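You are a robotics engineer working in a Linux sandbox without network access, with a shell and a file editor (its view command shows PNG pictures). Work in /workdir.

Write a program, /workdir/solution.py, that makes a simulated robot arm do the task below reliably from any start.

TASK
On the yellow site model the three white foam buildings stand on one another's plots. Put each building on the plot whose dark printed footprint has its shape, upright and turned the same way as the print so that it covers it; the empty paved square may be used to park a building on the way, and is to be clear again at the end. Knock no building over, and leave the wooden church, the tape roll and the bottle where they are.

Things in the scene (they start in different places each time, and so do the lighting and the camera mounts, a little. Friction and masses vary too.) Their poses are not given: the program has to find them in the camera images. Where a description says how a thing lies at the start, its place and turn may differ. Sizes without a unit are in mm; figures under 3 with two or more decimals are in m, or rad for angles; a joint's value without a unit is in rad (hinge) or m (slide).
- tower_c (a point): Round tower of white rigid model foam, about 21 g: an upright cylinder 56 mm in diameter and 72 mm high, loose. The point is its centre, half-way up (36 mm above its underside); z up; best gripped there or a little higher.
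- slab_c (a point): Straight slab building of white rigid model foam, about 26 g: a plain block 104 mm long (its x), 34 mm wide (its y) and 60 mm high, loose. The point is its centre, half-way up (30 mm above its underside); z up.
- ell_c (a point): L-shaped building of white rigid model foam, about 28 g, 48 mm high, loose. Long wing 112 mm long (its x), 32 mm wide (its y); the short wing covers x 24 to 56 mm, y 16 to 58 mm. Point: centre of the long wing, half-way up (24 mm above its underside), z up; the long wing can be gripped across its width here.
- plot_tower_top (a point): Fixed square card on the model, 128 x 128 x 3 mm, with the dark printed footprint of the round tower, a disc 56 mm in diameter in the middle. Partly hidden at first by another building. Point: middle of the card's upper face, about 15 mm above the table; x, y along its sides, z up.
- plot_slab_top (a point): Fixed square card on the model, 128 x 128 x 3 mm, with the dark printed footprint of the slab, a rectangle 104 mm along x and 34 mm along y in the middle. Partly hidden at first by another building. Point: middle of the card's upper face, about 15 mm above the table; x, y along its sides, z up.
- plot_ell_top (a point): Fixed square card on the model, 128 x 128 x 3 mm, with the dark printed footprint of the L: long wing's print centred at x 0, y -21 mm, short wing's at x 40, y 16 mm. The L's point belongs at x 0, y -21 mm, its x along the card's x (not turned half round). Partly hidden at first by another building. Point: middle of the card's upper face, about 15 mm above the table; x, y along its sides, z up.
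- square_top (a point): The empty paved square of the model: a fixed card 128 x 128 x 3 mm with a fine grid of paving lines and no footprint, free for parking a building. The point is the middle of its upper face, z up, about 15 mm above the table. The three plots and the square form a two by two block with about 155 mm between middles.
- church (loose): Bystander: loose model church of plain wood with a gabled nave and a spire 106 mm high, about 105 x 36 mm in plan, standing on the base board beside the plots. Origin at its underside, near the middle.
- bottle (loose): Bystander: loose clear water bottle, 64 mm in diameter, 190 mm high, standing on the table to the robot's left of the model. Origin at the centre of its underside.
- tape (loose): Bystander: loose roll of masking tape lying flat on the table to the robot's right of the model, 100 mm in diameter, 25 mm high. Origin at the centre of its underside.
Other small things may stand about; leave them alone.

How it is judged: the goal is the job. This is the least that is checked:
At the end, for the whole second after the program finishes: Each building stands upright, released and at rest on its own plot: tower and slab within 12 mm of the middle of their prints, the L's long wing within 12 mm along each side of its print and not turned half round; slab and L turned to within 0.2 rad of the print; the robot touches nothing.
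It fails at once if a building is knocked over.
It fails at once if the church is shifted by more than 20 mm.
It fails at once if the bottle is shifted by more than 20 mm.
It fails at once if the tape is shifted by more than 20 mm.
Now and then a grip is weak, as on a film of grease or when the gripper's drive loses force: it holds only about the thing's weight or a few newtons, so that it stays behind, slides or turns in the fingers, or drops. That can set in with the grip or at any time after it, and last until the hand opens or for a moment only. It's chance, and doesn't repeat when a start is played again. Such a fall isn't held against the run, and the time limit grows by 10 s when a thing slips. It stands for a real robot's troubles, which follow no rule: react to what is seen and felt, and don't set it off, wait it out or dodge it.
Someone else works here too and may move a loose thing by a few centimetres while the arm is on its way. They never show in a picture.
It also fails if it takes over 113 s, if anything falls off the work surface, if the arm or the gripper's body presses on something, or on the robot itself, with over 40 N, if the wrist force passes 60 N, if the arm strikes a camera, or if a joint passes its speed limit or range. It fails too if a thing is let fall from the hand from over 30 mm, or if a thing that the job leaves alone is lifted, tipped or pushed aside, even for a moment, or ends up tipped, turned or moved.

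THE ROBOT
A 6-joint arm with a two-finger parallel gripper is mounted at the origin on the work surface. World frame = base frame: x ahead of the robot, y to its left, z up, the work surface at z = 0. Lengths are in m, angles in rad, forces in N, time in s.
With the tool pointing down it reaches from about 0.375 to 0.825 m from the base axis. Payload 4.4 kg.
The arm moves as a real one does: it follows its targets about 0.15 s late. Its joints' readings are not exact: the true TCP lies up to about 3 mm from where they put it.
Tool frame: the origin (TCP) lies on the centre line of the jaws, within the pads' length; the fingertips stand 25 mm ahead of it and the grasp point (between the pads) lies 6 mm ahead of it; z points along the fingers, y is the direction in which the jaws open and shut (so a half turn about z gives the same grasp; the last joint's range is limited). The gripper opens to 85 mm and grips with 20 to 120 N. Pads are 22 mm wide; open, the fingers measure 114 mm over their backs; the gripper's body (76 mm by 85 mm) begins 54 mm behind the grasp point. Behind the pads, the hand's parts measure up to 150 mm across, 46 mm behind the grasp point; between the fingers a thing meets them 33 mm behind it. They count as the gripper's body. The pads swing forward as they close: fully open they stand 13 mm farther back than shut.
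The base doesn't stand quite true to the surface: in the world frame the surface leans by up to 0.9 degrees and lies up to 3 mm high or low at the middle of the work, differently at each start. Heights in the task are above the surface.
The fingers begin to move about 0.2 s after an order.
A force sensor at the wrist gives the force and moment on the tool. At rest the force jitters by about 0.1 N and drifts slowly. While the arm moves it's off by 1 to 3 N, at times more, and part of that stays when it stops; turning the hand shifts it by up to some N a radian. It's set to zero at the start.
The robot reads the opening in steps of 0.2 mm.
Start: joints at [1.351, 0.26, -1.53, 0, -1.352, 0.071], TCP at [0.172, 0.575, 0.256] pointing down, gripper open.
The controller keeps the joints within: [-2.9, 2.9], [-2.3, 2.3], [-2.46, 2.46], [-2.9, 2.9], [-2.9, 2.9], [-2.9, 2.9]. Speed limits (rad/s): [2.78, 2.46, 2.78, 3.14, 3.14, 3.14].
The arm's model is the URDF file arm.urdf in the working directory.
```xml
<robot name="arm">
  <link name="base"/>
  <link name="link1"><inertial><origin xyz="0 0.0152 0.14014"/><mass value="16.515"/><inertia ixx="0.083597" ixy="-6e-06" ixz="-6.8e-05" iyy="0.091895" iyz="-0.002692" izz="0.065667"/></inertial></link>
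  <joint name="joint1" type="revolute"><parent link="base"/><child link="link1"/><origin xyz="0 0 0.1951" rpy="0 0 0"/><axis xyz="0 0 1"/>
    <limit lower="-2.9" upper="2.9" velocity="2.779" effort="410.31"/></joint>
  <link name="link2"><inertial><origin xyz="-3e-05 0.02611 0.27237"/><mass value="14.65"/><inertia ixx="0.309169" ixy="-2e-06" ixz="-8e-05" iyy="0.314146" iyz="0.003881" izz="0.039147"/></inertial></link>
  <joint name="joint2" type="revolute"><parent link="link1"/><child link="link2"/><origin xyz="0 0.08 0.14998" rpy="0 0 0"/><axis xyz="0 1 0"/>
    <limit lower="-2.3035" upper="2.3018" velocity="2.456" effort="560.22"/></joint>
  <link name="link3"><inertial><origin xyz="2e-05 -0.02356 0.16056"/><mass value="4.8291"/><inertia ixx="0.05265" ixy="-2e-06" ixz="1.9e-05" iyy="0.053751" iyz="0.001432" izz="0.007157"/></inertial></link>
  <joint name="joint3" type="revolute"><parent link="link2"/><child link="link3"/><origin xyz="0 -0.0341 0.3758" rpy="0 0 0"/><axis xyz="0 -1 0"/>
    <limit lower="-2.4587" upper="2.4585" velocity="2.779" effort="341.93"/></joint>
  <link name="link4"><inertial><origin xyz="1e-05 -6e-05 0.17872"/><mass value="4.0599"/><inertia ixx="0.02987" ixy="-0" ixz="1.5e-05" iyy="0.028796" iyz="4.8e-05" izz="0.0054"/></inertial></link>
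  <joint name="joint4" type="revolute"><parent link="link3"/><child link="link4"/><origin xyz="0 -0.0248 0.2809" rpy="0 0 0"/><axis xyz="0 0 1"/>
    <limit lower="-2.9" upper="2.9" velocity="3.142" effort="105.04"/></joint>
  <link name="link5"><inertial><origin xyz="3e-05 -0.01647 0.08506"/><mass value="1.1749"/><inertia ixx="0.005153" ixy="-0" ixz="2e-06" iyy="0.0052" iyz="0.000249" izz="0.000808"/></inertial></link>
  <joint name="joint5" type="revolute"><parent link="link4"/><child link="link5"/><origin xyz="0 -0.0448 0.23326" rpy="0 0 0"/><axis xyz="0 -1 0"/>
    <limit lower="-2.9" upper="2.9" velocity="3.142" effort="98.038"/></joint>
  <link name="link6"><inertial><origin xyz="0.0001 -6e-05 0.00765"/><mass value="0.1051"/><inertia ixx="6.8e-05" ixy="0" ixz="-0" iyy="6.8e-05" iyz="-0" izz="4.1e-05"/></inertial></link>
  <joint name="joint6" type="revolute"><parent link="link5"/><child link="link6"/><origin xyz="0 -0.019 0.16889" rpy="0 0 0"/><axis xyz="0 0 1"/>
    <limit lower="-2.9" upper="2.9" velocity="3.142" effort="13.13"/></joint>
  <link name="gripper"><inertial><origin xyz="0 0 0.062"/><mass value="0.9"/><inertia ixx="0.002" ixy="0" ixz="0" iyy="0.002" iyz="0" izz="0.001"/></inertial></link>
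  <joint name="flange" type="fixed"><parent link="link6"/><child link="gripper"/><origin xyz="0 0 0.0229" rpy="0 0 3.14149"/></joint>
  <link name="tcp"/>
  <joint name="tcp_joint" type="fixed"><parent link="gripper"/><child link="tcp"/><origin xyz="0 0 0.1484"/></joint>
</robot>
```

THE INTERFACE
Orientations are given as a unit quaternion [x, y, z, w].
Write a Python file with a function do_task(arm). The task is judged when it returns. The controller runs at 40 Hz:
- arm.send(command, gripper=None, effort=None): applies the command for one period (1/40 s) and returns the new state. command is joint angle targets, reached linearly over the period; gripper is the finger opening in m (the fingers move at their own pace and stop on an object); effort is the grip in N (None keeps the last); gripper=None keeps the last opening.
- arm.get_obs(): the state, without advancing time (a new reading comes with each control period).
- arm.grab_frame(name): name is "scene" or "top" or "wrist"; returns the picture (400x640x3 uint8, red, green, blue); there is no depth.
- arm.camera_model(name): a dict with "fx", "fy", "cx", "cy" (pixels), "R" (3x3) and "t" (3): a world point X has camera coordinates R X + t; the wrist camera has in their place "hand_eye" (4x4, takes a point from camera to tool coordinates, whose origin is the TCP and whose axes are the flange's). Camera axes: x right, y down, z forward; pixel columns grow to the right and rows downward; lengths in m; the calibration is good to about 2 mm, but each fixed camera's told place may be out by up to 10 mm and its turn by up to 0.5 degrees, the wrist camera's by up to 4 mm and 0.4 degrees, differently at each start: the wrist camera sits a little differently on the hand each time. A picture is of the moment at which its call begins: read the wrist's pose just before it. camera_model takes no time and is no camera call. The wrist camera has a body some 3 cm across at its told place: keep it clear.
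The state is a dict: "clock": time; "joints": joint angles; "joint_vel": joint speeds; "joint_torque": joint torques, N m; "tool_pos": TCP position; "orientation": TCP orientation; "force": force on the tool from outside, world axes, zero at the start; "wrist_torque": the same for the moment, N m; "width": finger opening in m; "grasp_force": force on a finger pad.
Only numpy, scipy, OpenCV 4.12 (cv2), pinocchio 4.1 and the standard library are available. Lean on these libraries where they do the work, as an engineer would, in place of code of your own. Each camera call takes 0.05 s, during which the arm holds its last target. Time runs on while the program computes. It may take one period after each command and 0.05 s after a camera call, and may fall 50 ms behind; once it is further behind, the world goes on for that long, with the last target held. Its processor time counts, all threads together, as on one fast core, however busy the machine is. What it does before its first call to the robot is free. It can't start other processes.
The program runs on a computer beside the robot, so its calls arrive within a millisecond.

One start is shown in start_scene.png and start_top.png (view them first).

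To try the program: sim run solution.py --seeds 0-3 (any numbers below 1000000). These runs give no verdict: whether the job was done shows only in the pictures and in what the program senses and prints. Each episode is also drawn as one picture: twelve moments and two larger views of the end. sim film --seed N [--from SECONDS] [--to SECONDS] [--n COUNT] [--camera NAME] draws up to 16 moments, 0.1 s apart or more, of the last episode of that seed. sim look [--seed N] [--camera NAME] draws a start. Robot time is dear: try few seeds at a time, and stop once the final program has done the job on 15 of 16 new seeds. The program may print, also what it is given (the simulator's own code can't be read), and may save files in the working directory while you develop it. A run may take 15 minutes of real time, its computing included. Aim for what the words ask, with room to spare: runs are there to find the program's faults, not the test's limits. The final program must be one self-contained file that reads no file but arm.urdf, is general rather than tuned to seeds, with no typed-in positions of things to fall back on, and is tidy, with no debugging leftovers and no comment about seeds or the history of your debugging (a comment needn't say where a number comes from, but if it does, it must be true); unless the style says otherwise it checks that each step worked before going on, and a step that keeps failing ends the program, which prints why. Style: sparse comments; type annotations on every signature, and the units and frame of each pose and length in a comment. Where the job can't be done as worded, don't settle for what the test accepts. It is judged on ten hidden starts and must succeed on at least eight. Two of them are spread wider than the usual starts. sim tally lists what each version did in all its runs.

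View /workdir/start_scene.png

View /workdir/start_top.png

```bash
cd /workdir; ls -la; sim --help; nproc; python3 --version
```

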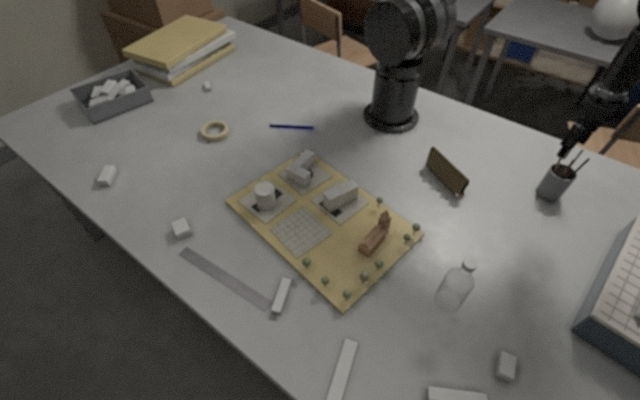

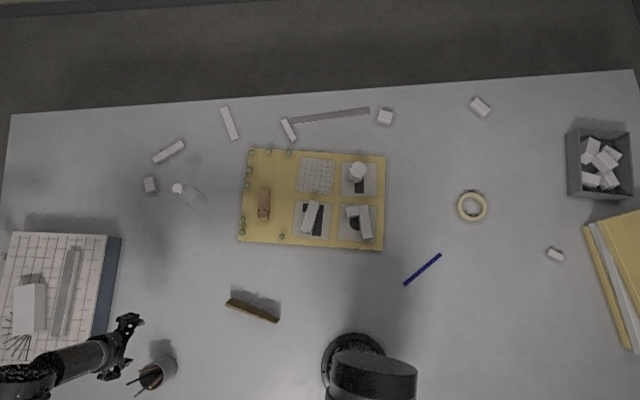

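```text
total 656
drwxr-xr-x  3 agent agent   4096 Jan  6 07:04 .
drwxr-xr-x 23 root  root    4096 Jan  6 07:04 ..
-rw-r--r--  1 agent agent   3039 Jan  1  1970 arm.urdf
drwxr-xr-x  2 agent agent   4096 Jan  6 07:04 pics
-rw-r--r--  1 agent agent 343550 Jan  1  1970 start_scene.png
-rw-r--r--  1 agent agent 310597 Jan  1  1970 start_top.png
usage: sim [-h] {run,look,film,tally} ...

positional arguments:
  {run,look,film,tally}

options:
  -h, --help            show this help message and exit
4
Python 3.13.15
```

```bash
cd /workdir; sim run --help; sim look --help; sim film --help; ls pics; cat > probe.py <<'E'
import numpy as np, cv2
def do_task(arm):
    np.set_printoptions(precision=4,suppress=True)
    print(arm.get_obs())
    for n in ("scene","top","wrist"):
        print(n,arm.camera_model(n))
        cv2.imwrite(f"p_{n}.png",arm.grab_frame(n)[...,::-1])
E
sim run probe.py --seeds 0; ls . pics
```

```text
usage: sim run [-h] [--seeds SEEDS] [--film] program

positional arguments:
  program

options:
  -h, --help     show this help message and exit
  --seeds SEEDS
  --film
usage: sim look [-h] [--seed SEED] [--camera CAMERA]

options:
  -h, --help       show this help message and exit
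  --seed SEED
  --camera CAMERA
usage: sim film [-h] [--seed SEED] [--from START] [--to STOP] [--n N]
                [--camera CAMERA]

options:
  -h, --help       show this help message and exit
  --seed SEED
  --from START
  --to STOP
  --n N
  --camera CAMERA
seed 0: ran (1.45 s)
  peaks (forces smoothed over 0.04 s; joint_speed as a share of its limit): {'wrist_N': 0.03, 'joint_speed': 0.0}
  printed:
    {'clock': 0.0, 'joints': array([ 1.3512,  0.2605, -1.5304,  0.0001, -1.3517,  0.0713]), 'joint_vel': array([ 0.0006, -0.0004, -0.0022, -0.0008, -0.001 , -0.0002]), 'joint_torque': array([  0.024 , -56.8706,  35.8707,  -1.3188,  -0.0444,   0.0041]), 'tool_pos': array([0.172 , 0.5745, 0.2557]), 'orientation': array([ 0.8021,  0.5972, -0.0004,  0.0003]), 'force': array([0., 0., 0.]), 'wrist_torque': array([-0.0001, -0.0012,  0.0007]), 'grasp_force': 0.0, 'width': 0.085462}
    scene {'fx': 358.312410295534, 'fy': 358.312410295534, 'cx': 318.8873346678106, 'cy': 195.0823411595122, 'R': array([[-0.6077,  0.794 ,  0.0177],
           [ 0.6023,  0.4753, -0.6413],
           [-0.5176, -0.3791, -0.7671]]), 't': array([ 0.2604, -0.3087,  1.41  ])}
    top {'fx': 341.72853610606245, 'fy': 341.72853610606245, 'cx': 323.3092388136314, 'cy': 198.92179200794945, 'R': array([[-0.0267, -0.9996, -0.0109],
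           [-0.9733,  0.0284, -0.2276],
           [ 0.2278,  0.0046, -0.9737]]), 't': array([0.0668, 0.5383, 1.0827])}
    wrist {'fx': 428.76065409122936, 'fy': 428.76065409122936, 'cx': 313.63110073723163, 'cy': 197.58843653134065, 'hand_eye': array([[ 0.0001, -0.9538, -0.3005,  0.0771],
           [ 1.    ,  0.0004, -0.001 ,  0.0201],
           [ 0.001 , -0.3005,  0.9538, -0.1185],
           [ 0.    ,  0.    ,  0.    ,  1.    ]])}
1 run
.:
arm.urdf
p_scene.png
p_top.png
p_wrist.png
pics
probe.py
start_scene.png
start_top.png

pics:
```

```bash
cd /workdir; for s in 1 2 3 4 5 6; do sim look --seed $s --camera top; done; ls pics; sim tally
```

View /workdir/p_wrist.png

```text
picture: /workdir/pics/look_1.png
picture: /workdir/pics/look_2.png
picture: /workdir/pics/look_3.png
picture: /workdir/pics/look_4.png
picture: /workdir/pics/look_5.png
picture: /workdir/pics/look_6.png
look_1.png
look_2.png
look_3.png
look_4.png
look_5.png
look_6.png
version 1, probe.py: 1 runs, on seeds 0; peak wrist force 0 N, highest fall 0 mm, largest shift of a thing to be left alone 0 mm
The program as it stands hasn't run.
```

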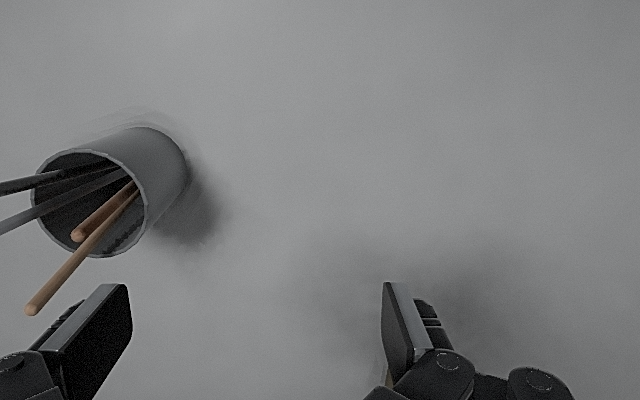

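```bash
cd /workdir; python3 -c "
import cv2,numpy as np
ims=[cv2.imread(f'pics/look_{i}.png') for i in range(1,7)]
print(ims[0].shape)
cv2.imwrite('m.png',np.vstack([np.hstack(ims[i:i+2]) for i in (0,2,4)]))"
```

View /workdir/m.png

```text
(400, 640, 3)
```

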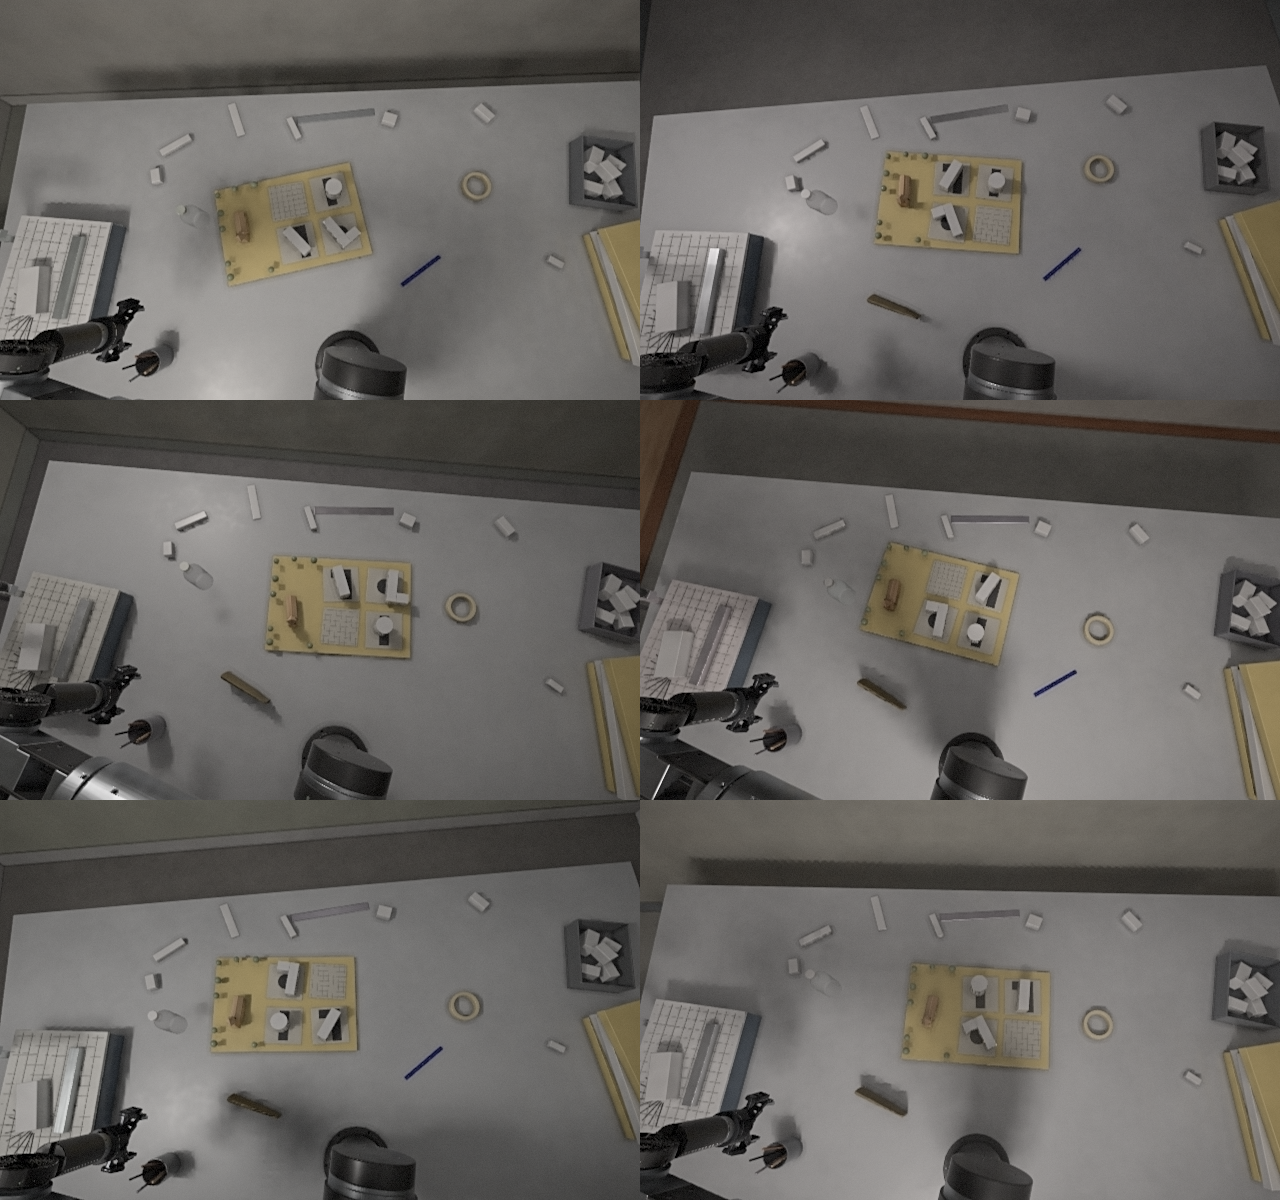

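```bash
cd /workdir; mkdir -p data; cat > probe.py <<'E'
import numpy as np, cv2, pickle, time, pinocchio as pin
from scipy.spatial.transform import Rotation as Rot
M=pin.buildModelFromUrdf("arm.urdf"); D=M.createData(); F=M.getFrameId("tcp")
def down(yaw): return Rot.from_euler("z",yaw).as_matrix()@np.diag([1.,-1,-1])
def ik(p,yaw,q):
    q=q.copy();R=down(yaw)
    for _ in range(50):
        pin.framesForwardKinematics(M,D,q);T=D.oMf[F]
        e=np.r_[p-T.translation,pin.log3(R@T.rotation.T)]
        if np.abs(e).max()<1e-6:break
        J=pin.computeFrameJacobian(M,D,q,F,pin.LOCAL_WORLD_ALIGNED)
        q+=np.clip(np.linalg.solve(J.T@J+1e-6*np.eye(6),J.T@e),-.3,.3)
    return q
def do_task(arm):
    np.set_printoptions(precision=4,suppress=True)
    rec=[]
    def snap(n,tag):
        o=arm.get_obs(); rec.append(dict(cam=n,tag=tag,obs=o,model=arm.camera_model(n),img=arm.grab_frame(n)))
    snap("top","start");snap("scene","start")
    im=rec[0]["img"];m=rec[0]["model"]
    xs=np.arange(.25,.9,.003);ys=np.arange(-.45,.45,.003)
    X,Y=np.meshgrid(xs,ys);P=np.stack([X,Y,0*X+.012],-1)@m["R"].T+m["t"]
    r=cv2.remap(im,(P[...,0]/P[...,2]*m["fx"]+m["cx"]).astype("f"),(P[...,1]/P[...,2]*m["fy"]+m["cy"]).astype("f"),1)
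    h=cv2.cvtColor(r,cv2.COLOR_RGB2HSV);k=cv2.inRange(h,(15,70,40),(35,255,255))
    c=max(cv2.findContours(k,0,1)[0],key=cv2.contourArea);(cx,cy),(w,hh),a=cv2.minAreaRect(c)
    a=(np.radians(a)+np.pi/4)%(np.pi/2)-np.pi/4
    R=Rot.from_euler("z",a).as_matrix()[:2,:2]
    c=np.array([.25+cx*.003,-.45+cy*.003])+R@[0,-.07];print(c,a,w*3,hh*3)
    q=arm.get_obs()["joints"].copy()
    def go(p,yaw,T):
        nonlocal q
        q1=ik(np.array(p),yaw,q);n=int(T*40)
        for i in range(1,n+1):
            s=i/n;s=s**3*(10-15*s+6*s*s);arm.send(q+(q1-q)*s)
        q=q1
        for i in range(14):o=arm.send(q)
        print(q,o["tool_pos"]-p,o["force"],o["joint_vel"].round(3))
    go([.172,.575,.33],1.28,.6)
    go([*(c+R@[.04,0]),.33],a,2);snap("wrist","over");snap("top","over");snap("scene","over")
    go([*(c+R@[0,.04]),.30],a+np.pi/2,1.5);snap("wrist","over2")
    for i,(u,v) in enumerate([(1,1),(1,-1),(-1,-1),(-1,1)]):
        go([*(c+R@[u*.0775,v*.0775]),.17],a,1.3 if i==0 else .9);snap("wrist",f"c{i}")
    pickle.dump(rec,open(f"data/r{time.time_ns()}.pkl","wb"))
E
sim run probe.py --seeds 1-4; ls data
cat > show.py <<'E'
import pickle,glob,cv2,numpy as np,sys
for k,f in enumerate(sorted(glob.glob('data/r*.pkl'))):
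    r=pickle.load(open(f,'rb'));ims=[x['img'][...,::-1] for x in r if x['cam']=='wrist']
    cv2.imwrite(f'm{k}.png',np.vstack([np.hstack(ims[i:i+2]) for i in (0,2,4)]))
E
python3 show.py
```

```text
seed 1: ran (12.35 s)
  peaks (forces smoothed over 0.04 s; joint_speed as a share of its limit): {'wrist_N': 1.28, 'joint_speed': 0.71}
  printed:
    [0.4802 0.1202] 0.1742157760031181 334.43579864501953 494.6217498779297
    [ 1.3513  0.2312 -1.4188 -0.     -1.4916  0.0714] [0.0002 0.0005 0.0009] [-0.0326  0.1395  0.0826] [-0.     0.001 -0.001  0.001 -0.002 -0.   ]
    [ 0.32    0.0571 -1.6112 -0.     -1.4732  0.1459] [-0.0003  0.0008 -0.0002] [-0.5114  0.1683  0.2147] [-0.    -0.001 -0.003  0.     0.003  0.001]
    [ 0.411  -0.0272 -1.7553 -0.     -1.4135 -1.3339] [ 0.0003 -0.0006  0.0006] [0.1641 0.17   0.0638] [ 0.012  0.     0.    -0.    -0.    -0.005]
    [ 0.4424  0.2837 -1.6775  0.     -1.1804  0.2683] [-0.0008 -0.0004 -0.0003] [-0.5588  0.0341  0.0913] [ 0.     0.001  0.017 -0.     0.     0.008]
    [ 0.1749  0.2603 -1.7059  0.     -1.1754  0.0008] [0.0004 0.0011 0.0001] [-0.3981  0.0189  0.1169] [ 0.    -0.005 -0.004 -0.001  0.001 -0.004]
    [ 0.1752 -0.1458 -2.1303 -0.     -1.1571  0.0011] [-0.0015 -0.0002 -0.0029] [-0.28    0.0376  0.0226] [-0.001  0.048 -0.     0.001 -0.001 -0.   ]
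    [ 0.5378 -0.1091 -2.0973  0.     -1.1533  0.3637] [ 0.0004 -0.0011  0.0004] [-0.337  -0.154  -0.0063] [ 0.001  0.008  0.004 -0.001  0.002  0.005]
seed 2: ran (12.35 s)
  peaks (forces smoothed over 0.04 s; joint_speed as a share of its limit): {'wrist_N': 1.43, 'joint_speed': 0.7}
  printed:
    [0.5431 0.032 ] -0.1672539733080285 502.96014404296875 338.64905548095703
    [ 1.3513  0.2312 -1.4188 -0.     -1.4916  0.0714] [0.0002 0.0005 0.0009] [ 0.1114 -0.1811 -0.0372] [ 0.001  0.     0.     0.    -0.004  0.001]
    [ 0.1167  0.1855 -1.4714 -0.     -1.4846  0.2841] [-0.0002  0.001   0.0003] [-0.108  -0.2652  0.0878] [-0.    -0.002 -0.001 -0.     0.004 -0.   ]
    [ 0.2063  0.1189 -1.6043 -0.     -1.4184 -1.1972] [ 0.0001 -0.0007  0.0003] [-0.1989  0.1225  0.0911] [ 0.012  0.    -0.001  0.     0.    -0.006]
    [ 0.2167  0.4265 -1.4957  0.     -1.2193  0.384 ] [-0.0006 -0.0001  0.0007] [-0.2956 -0.1977  0.1258] [ 0.    -0.     0.017 -0.001  0.001  0.008]
    [-0.0241  0.351  -1.5936  0.     -1.1969  0.1432] [ 0.0006  0.0009 -0.0004] [-0.0985 -0.1227 -0.0567] [ 0.001  0.    -0.005  0.    -0.    -0.003]
    [ 0.0246 -0.0433 -2.0355 -0.     -1.1493  0.192 ] [-0.0014 -0.0007 -0.0029] [ 0.1135 -0.471  -0.1074] [ 0.009  0.047  0.001 -0.001 -0.001  0.001]
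    [ 0.3341  0.0627 -1.9288 -0.     -1.1502  0.5015] [-0.0004 -0.     -0.0004] [-0.1346 -0.3163 -0.0751] [ 0.    -0.     0.001  0.001 -0.002  0.002]
seed 3: ran (12.35 s)
  peaks (forces smoothed over 0.04 s; joint_speed as a share of its limit): {'wrist_N': 1.32, 'joint_speed': 0.72}
  printed:
    [ 0.5112 -0.0525] 0.03748243605810331 342.35936737060547 496.0763397216797
    [ 1.3513  0.2312 -1.4188 -0.     -1.4916  0.0714] [0.0002 0.0005 0.0016] [ 0.0259  0.0371 -0.5558] [ 0.001  0.    -0.001  0.001 -0.005  0.   ]
    [-0.015   0.1066 -1.5588 -0.     -1.4762 -0.0524] [-0.0001  0.0009  0.0001] [-0.0199 -0.3729 -0.3453] [ 0.    -0.004 -0.001  0.001  0.006  0.   ]
    [ 0.0594  0.0006 -1.7277 -0.     -1.4132 -1.5488] [ 0.     -0.0007  0.0005] [-0.0197  0.0012 -0.1313] [ 0.012  0.001 -0.     0.     0.    -0.004]
    [ 0.1205  0.294  -1.6649  0.     -1.1827  0.0831] [-0.0008 -0.0001 -0.0001] [ 0.1887 -0.2369 -0.1987] [-0.     0.001  0.018  0.001  0.     0.008]
    [-0.1408  0.3402 -1.6074 -0.     -1.1941 -0.1782] [ 0.0005  0.0009 -0.0002] [-0.0065 -0.4765 -0.2694] [ 0.001  0.     0.     0.002 -0.007 -0.003]
    [-0.2016 -0.0393 -2.0317  0.     -1.1492 -0.239 ] [ 0.0013  0.     -0.0001] [-0.0481 -0.451  -0.1907] [-0.     0.029 -0.001 -0.002  0.007 -0.001]
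    [ 0.1504 -0.1086 -2.0969  0.     -1.1533  0.113 ] [ 0.0013 -0.001  -0.0001] [ 0.1431 -0.3193 -0.1994] [-0.001 -0.001  0.001  0.001 -0.002  0.005]
seed 4: ran (12.35 s)
  peaks (forces smoothed over 0.04 s; joint_speed as a share of its limit): {'wrist_N': 1.3, 'joint_speed': 0.69}
  printed:
    [0.5213 0.0853] -0.17759609308524205 495.6184387207031 344.26778411865234
    [ 1.3513  0.2312 -1.4188 -0.     -1.4916  0.0714] [0.0002 0.0005 0.0016] [0.323  0.3503 0.0628] [-0.001 -0.001  0.002 -0.001 -0.005 -0.   ]
    [ 0.2142  0.1401 -1.5223 -0.     -1.4792  0.3919] [-0.0003  0.0009  0.0002] [0.4393 0.6694 0.1028] [-0.002 -0.    -0.003 -0.002  0.004  0.   ]
    [ 0.3105  0.0884 -1.6371 -0.     -1.4161 -1.0826] [ 0.0002 -0.0007  0.0002] [ 0.1141  0.149  -0.0329] [ 0.01  -0.001 -0.002  0.001  0.001 -0.005]
    [ 0.3054  0.3997 -1.531   0.     -1.2109  0.4831] [-0.001   0.0014  0.0008] [0.1163 0.3958 0.1341] [-0.017  0.001  0.018  0.002  0.     0.007]
    [ 0.0653  0.2878 -1.6725  0.     -1.1813  0.243 ] [0.0011 0.     0.0006] [0.2813 0.9043 0.0008] [-0.001  0.     0.001  0.001 -0.002 -0.004]
    [ 0.1517 -0.1071 -2.0955  0.     -1.1532  0.3294] [-0.0014 -0.0008 -0.0029] [0.1191 0.5108 0.0927] [ 0.003  0.04   0.    -0.001  0.     0.003]
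    [ 0.4521  0.0531 -1.9388 -0.     -1.1497  0.6298] [-0.0009 -0.0003 -0.0013] [ 0.1961  0.5409 -0.1156] [ 0.002  0.     0.    -0.001 -0.     0.001]
seed 1 drawn, picture: /workdir/pics/film_5_1.png
seed 2 drawn, picture: /workdir/pics/film_5_2.png
seed 3 drawn, picture: /workdir/pics/film_5_3.png
seed 4 drawn, picture: /workdir/pics/film_5_4.png
4 run
r1799219149553232039.pkl
r1799219149732709388.pkl
r1799219149755286227.pkl
r1799219149866835880.pkl
```

View /workdir/m0.png

View /workdir/m1.png

View /workdir/m2.png

View /workdir/m3.png

View /workdir/pics/film_5_1.png

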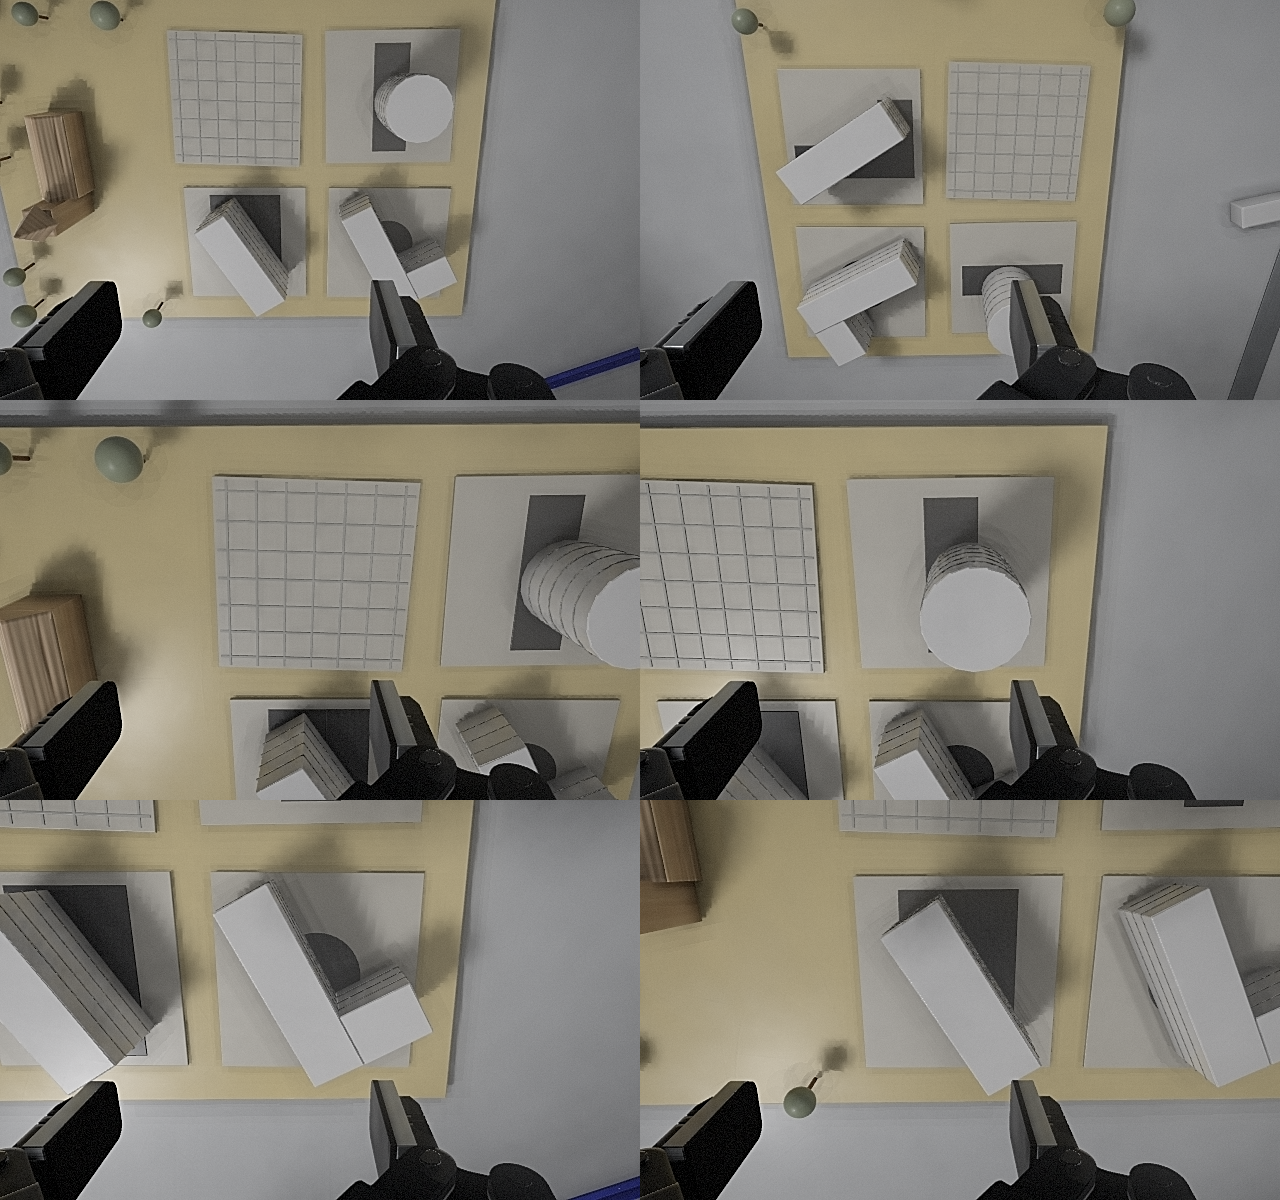

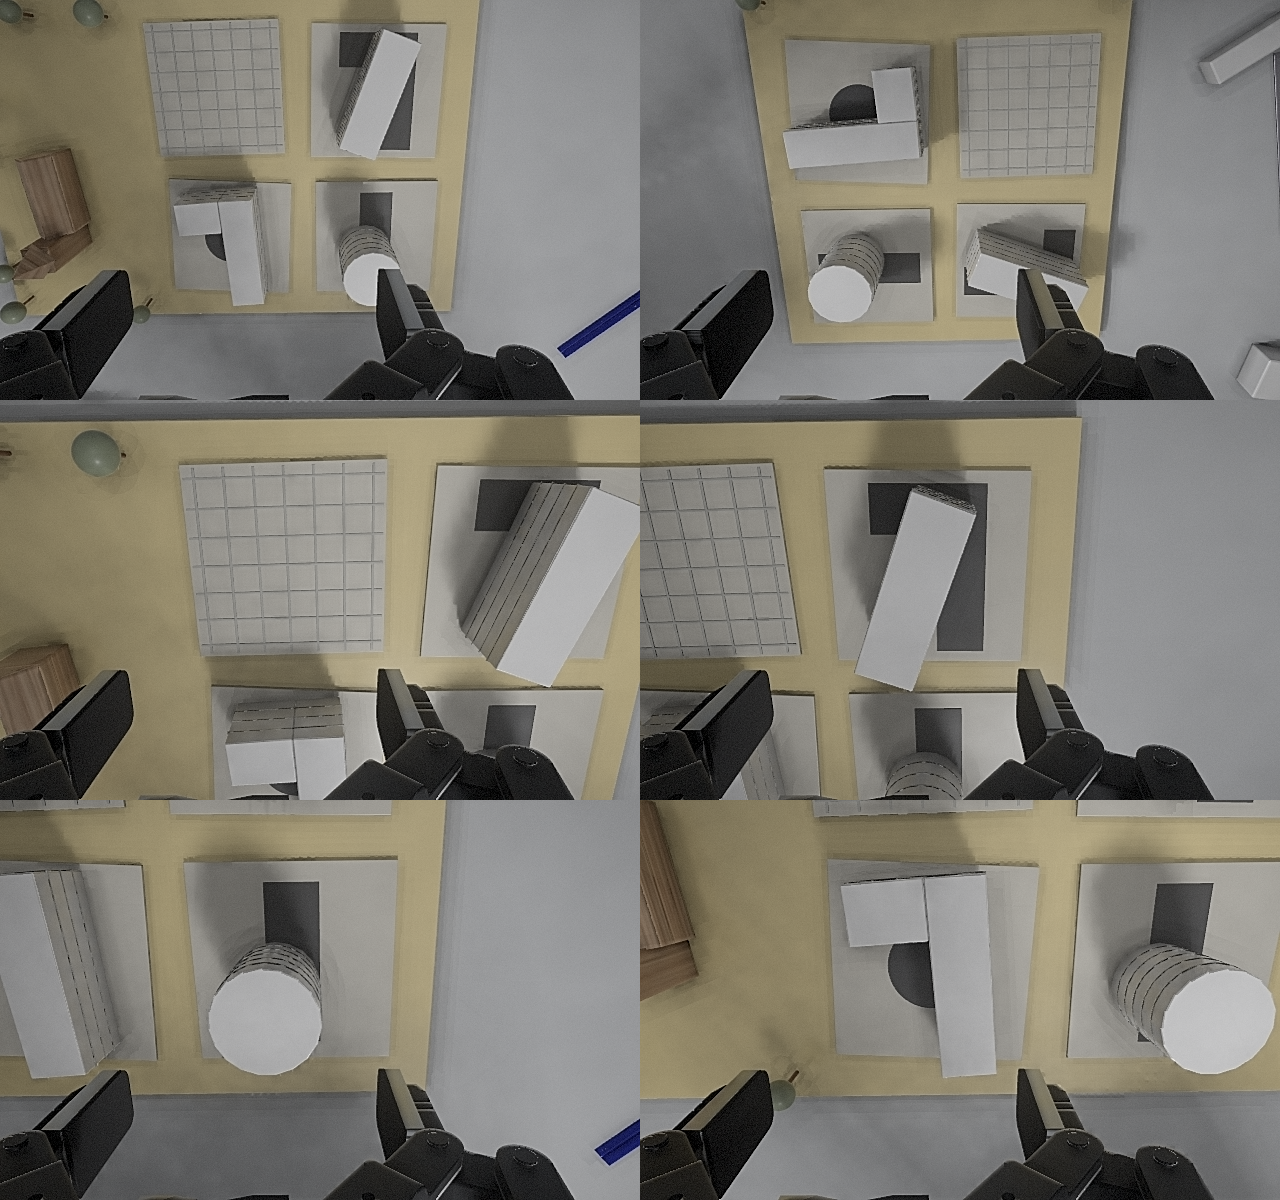

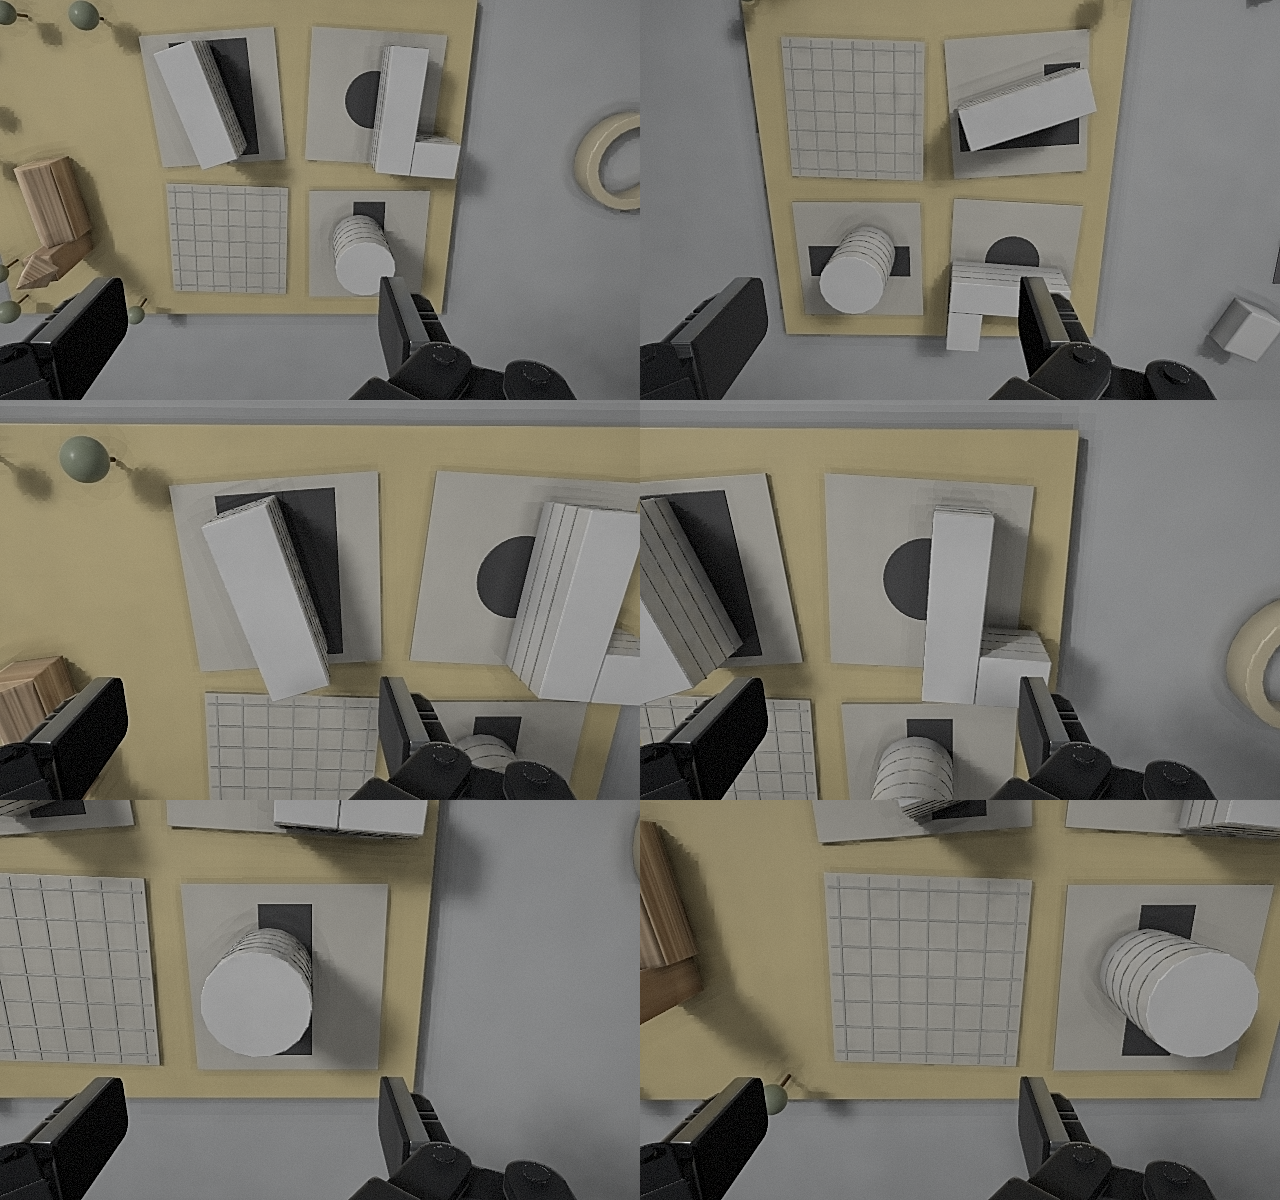

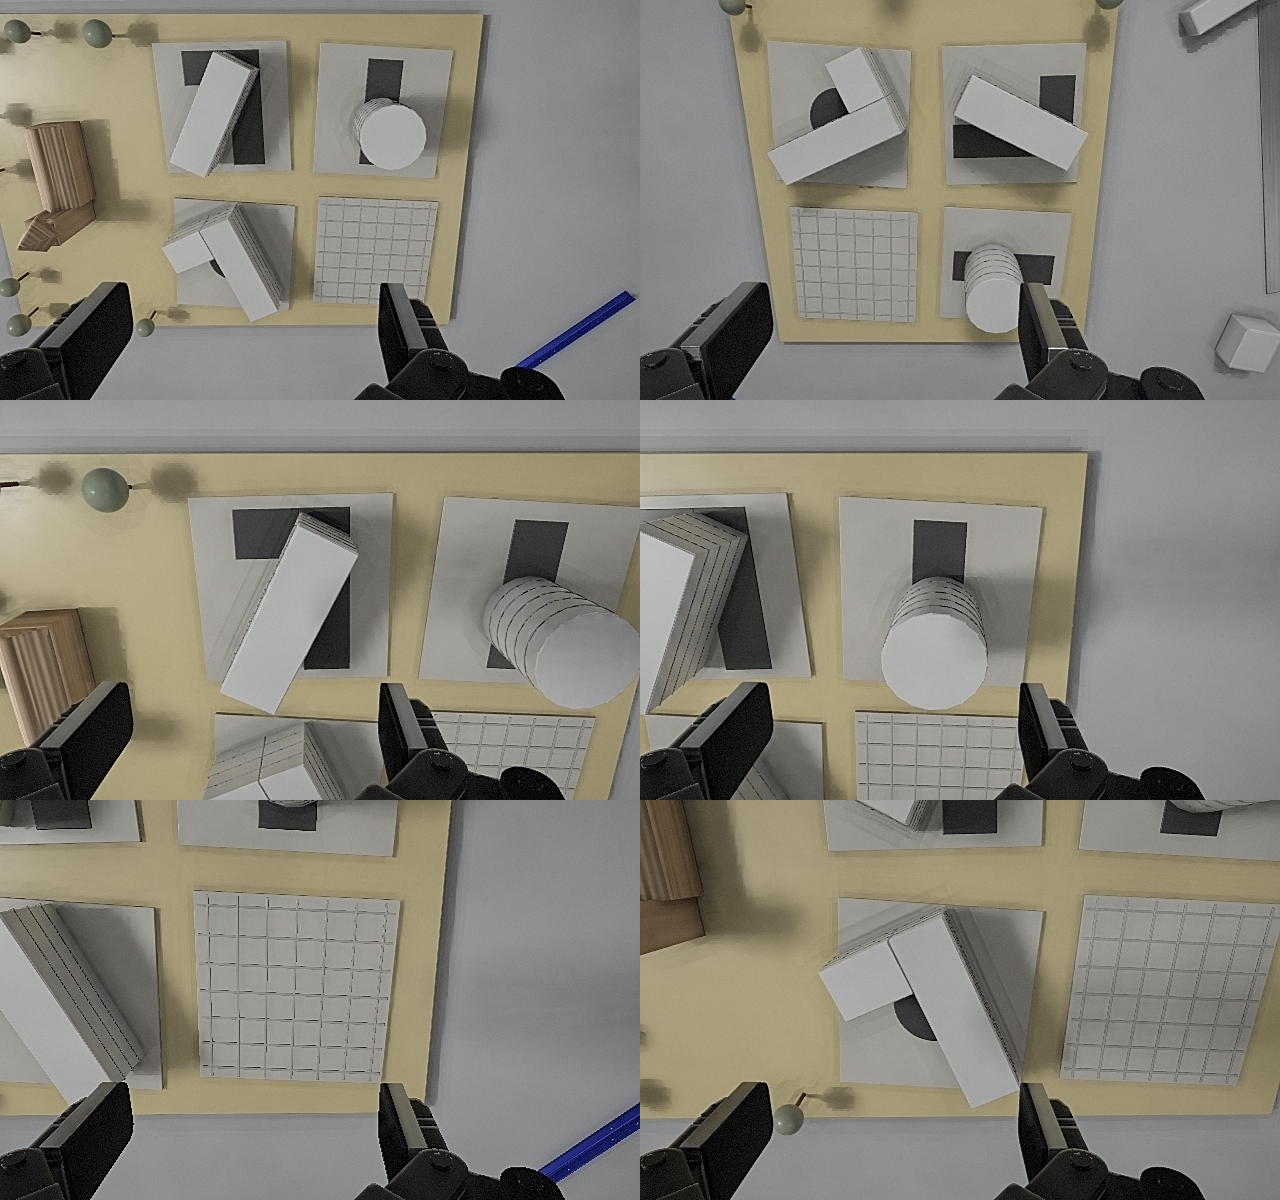

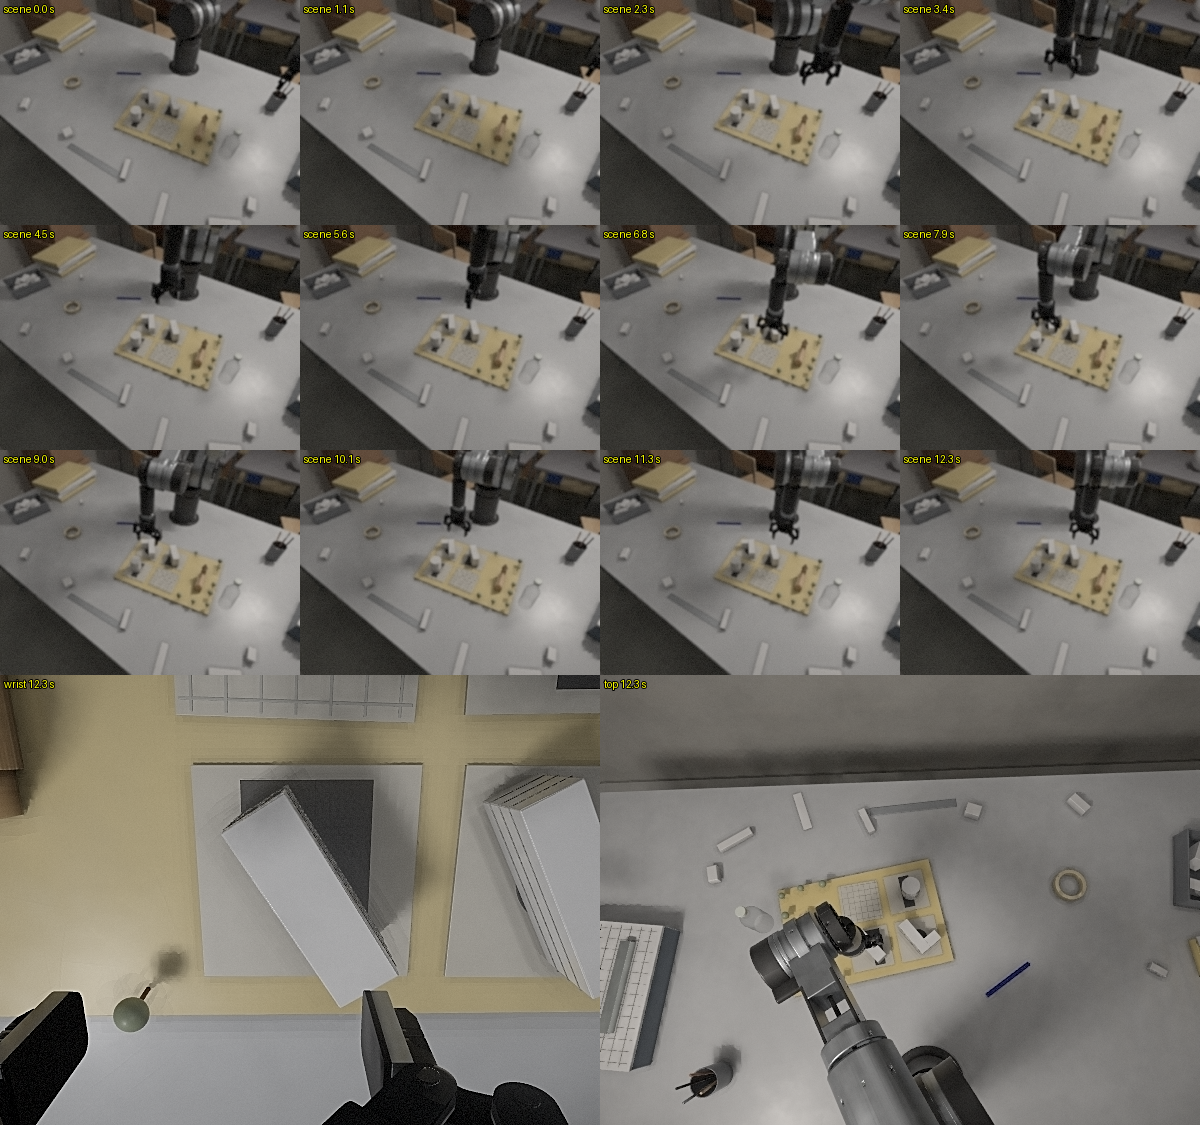

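```bash
cd /workdir; cat > t0.py <<'E'
import pickle,glob,cv2,numpy as np
rows=[]
for k,f in enumerate(sorted(glob.glob('data/r*.pkl'))):
    r=pickle.load(open(f,'rb'));im=[x['img'] for x in r if x['cam']=='wrist'][0].astype('f')
    l=np.log(cv2.GaussianBlur(im,(0,0),1.2)+8)
    y=(l[...,0]+l[...,1])/2-l[...,2]; rg=l[...,0]-l[...,1]
    rows.append(np.hstack([np.clip(y*400+50,0,255),np.clip(rg*600+128,0,255)]))
    print(r[2]['model']['fx'],r[2]['model']['hand_eye'][:3,3], r[2]['obs']['width'])
cv2.imwrite('m.png',np.vstack(rows))
E
python3 t0.py
```

View /workdir/m.png

```text
428.76065409122936 [ 0.07706525  0.02007923 -0.11851991] 0.085462
428.76065409122936 [ 0.07706669  0.02007966 -0.11852008] 0.085462
428.76065409122936 [ 0.07706339  0.02007758 -0.11851855] 0.085462
428.76065409122936 [ 0.07706258  0.02008292 -0.11852422] 0.085462
[ WARN:0@0.063] global loadsave.cpp:1063 imwrite_ Unsupported depth image for selected encoder is fallbacked to CV_8U.
```

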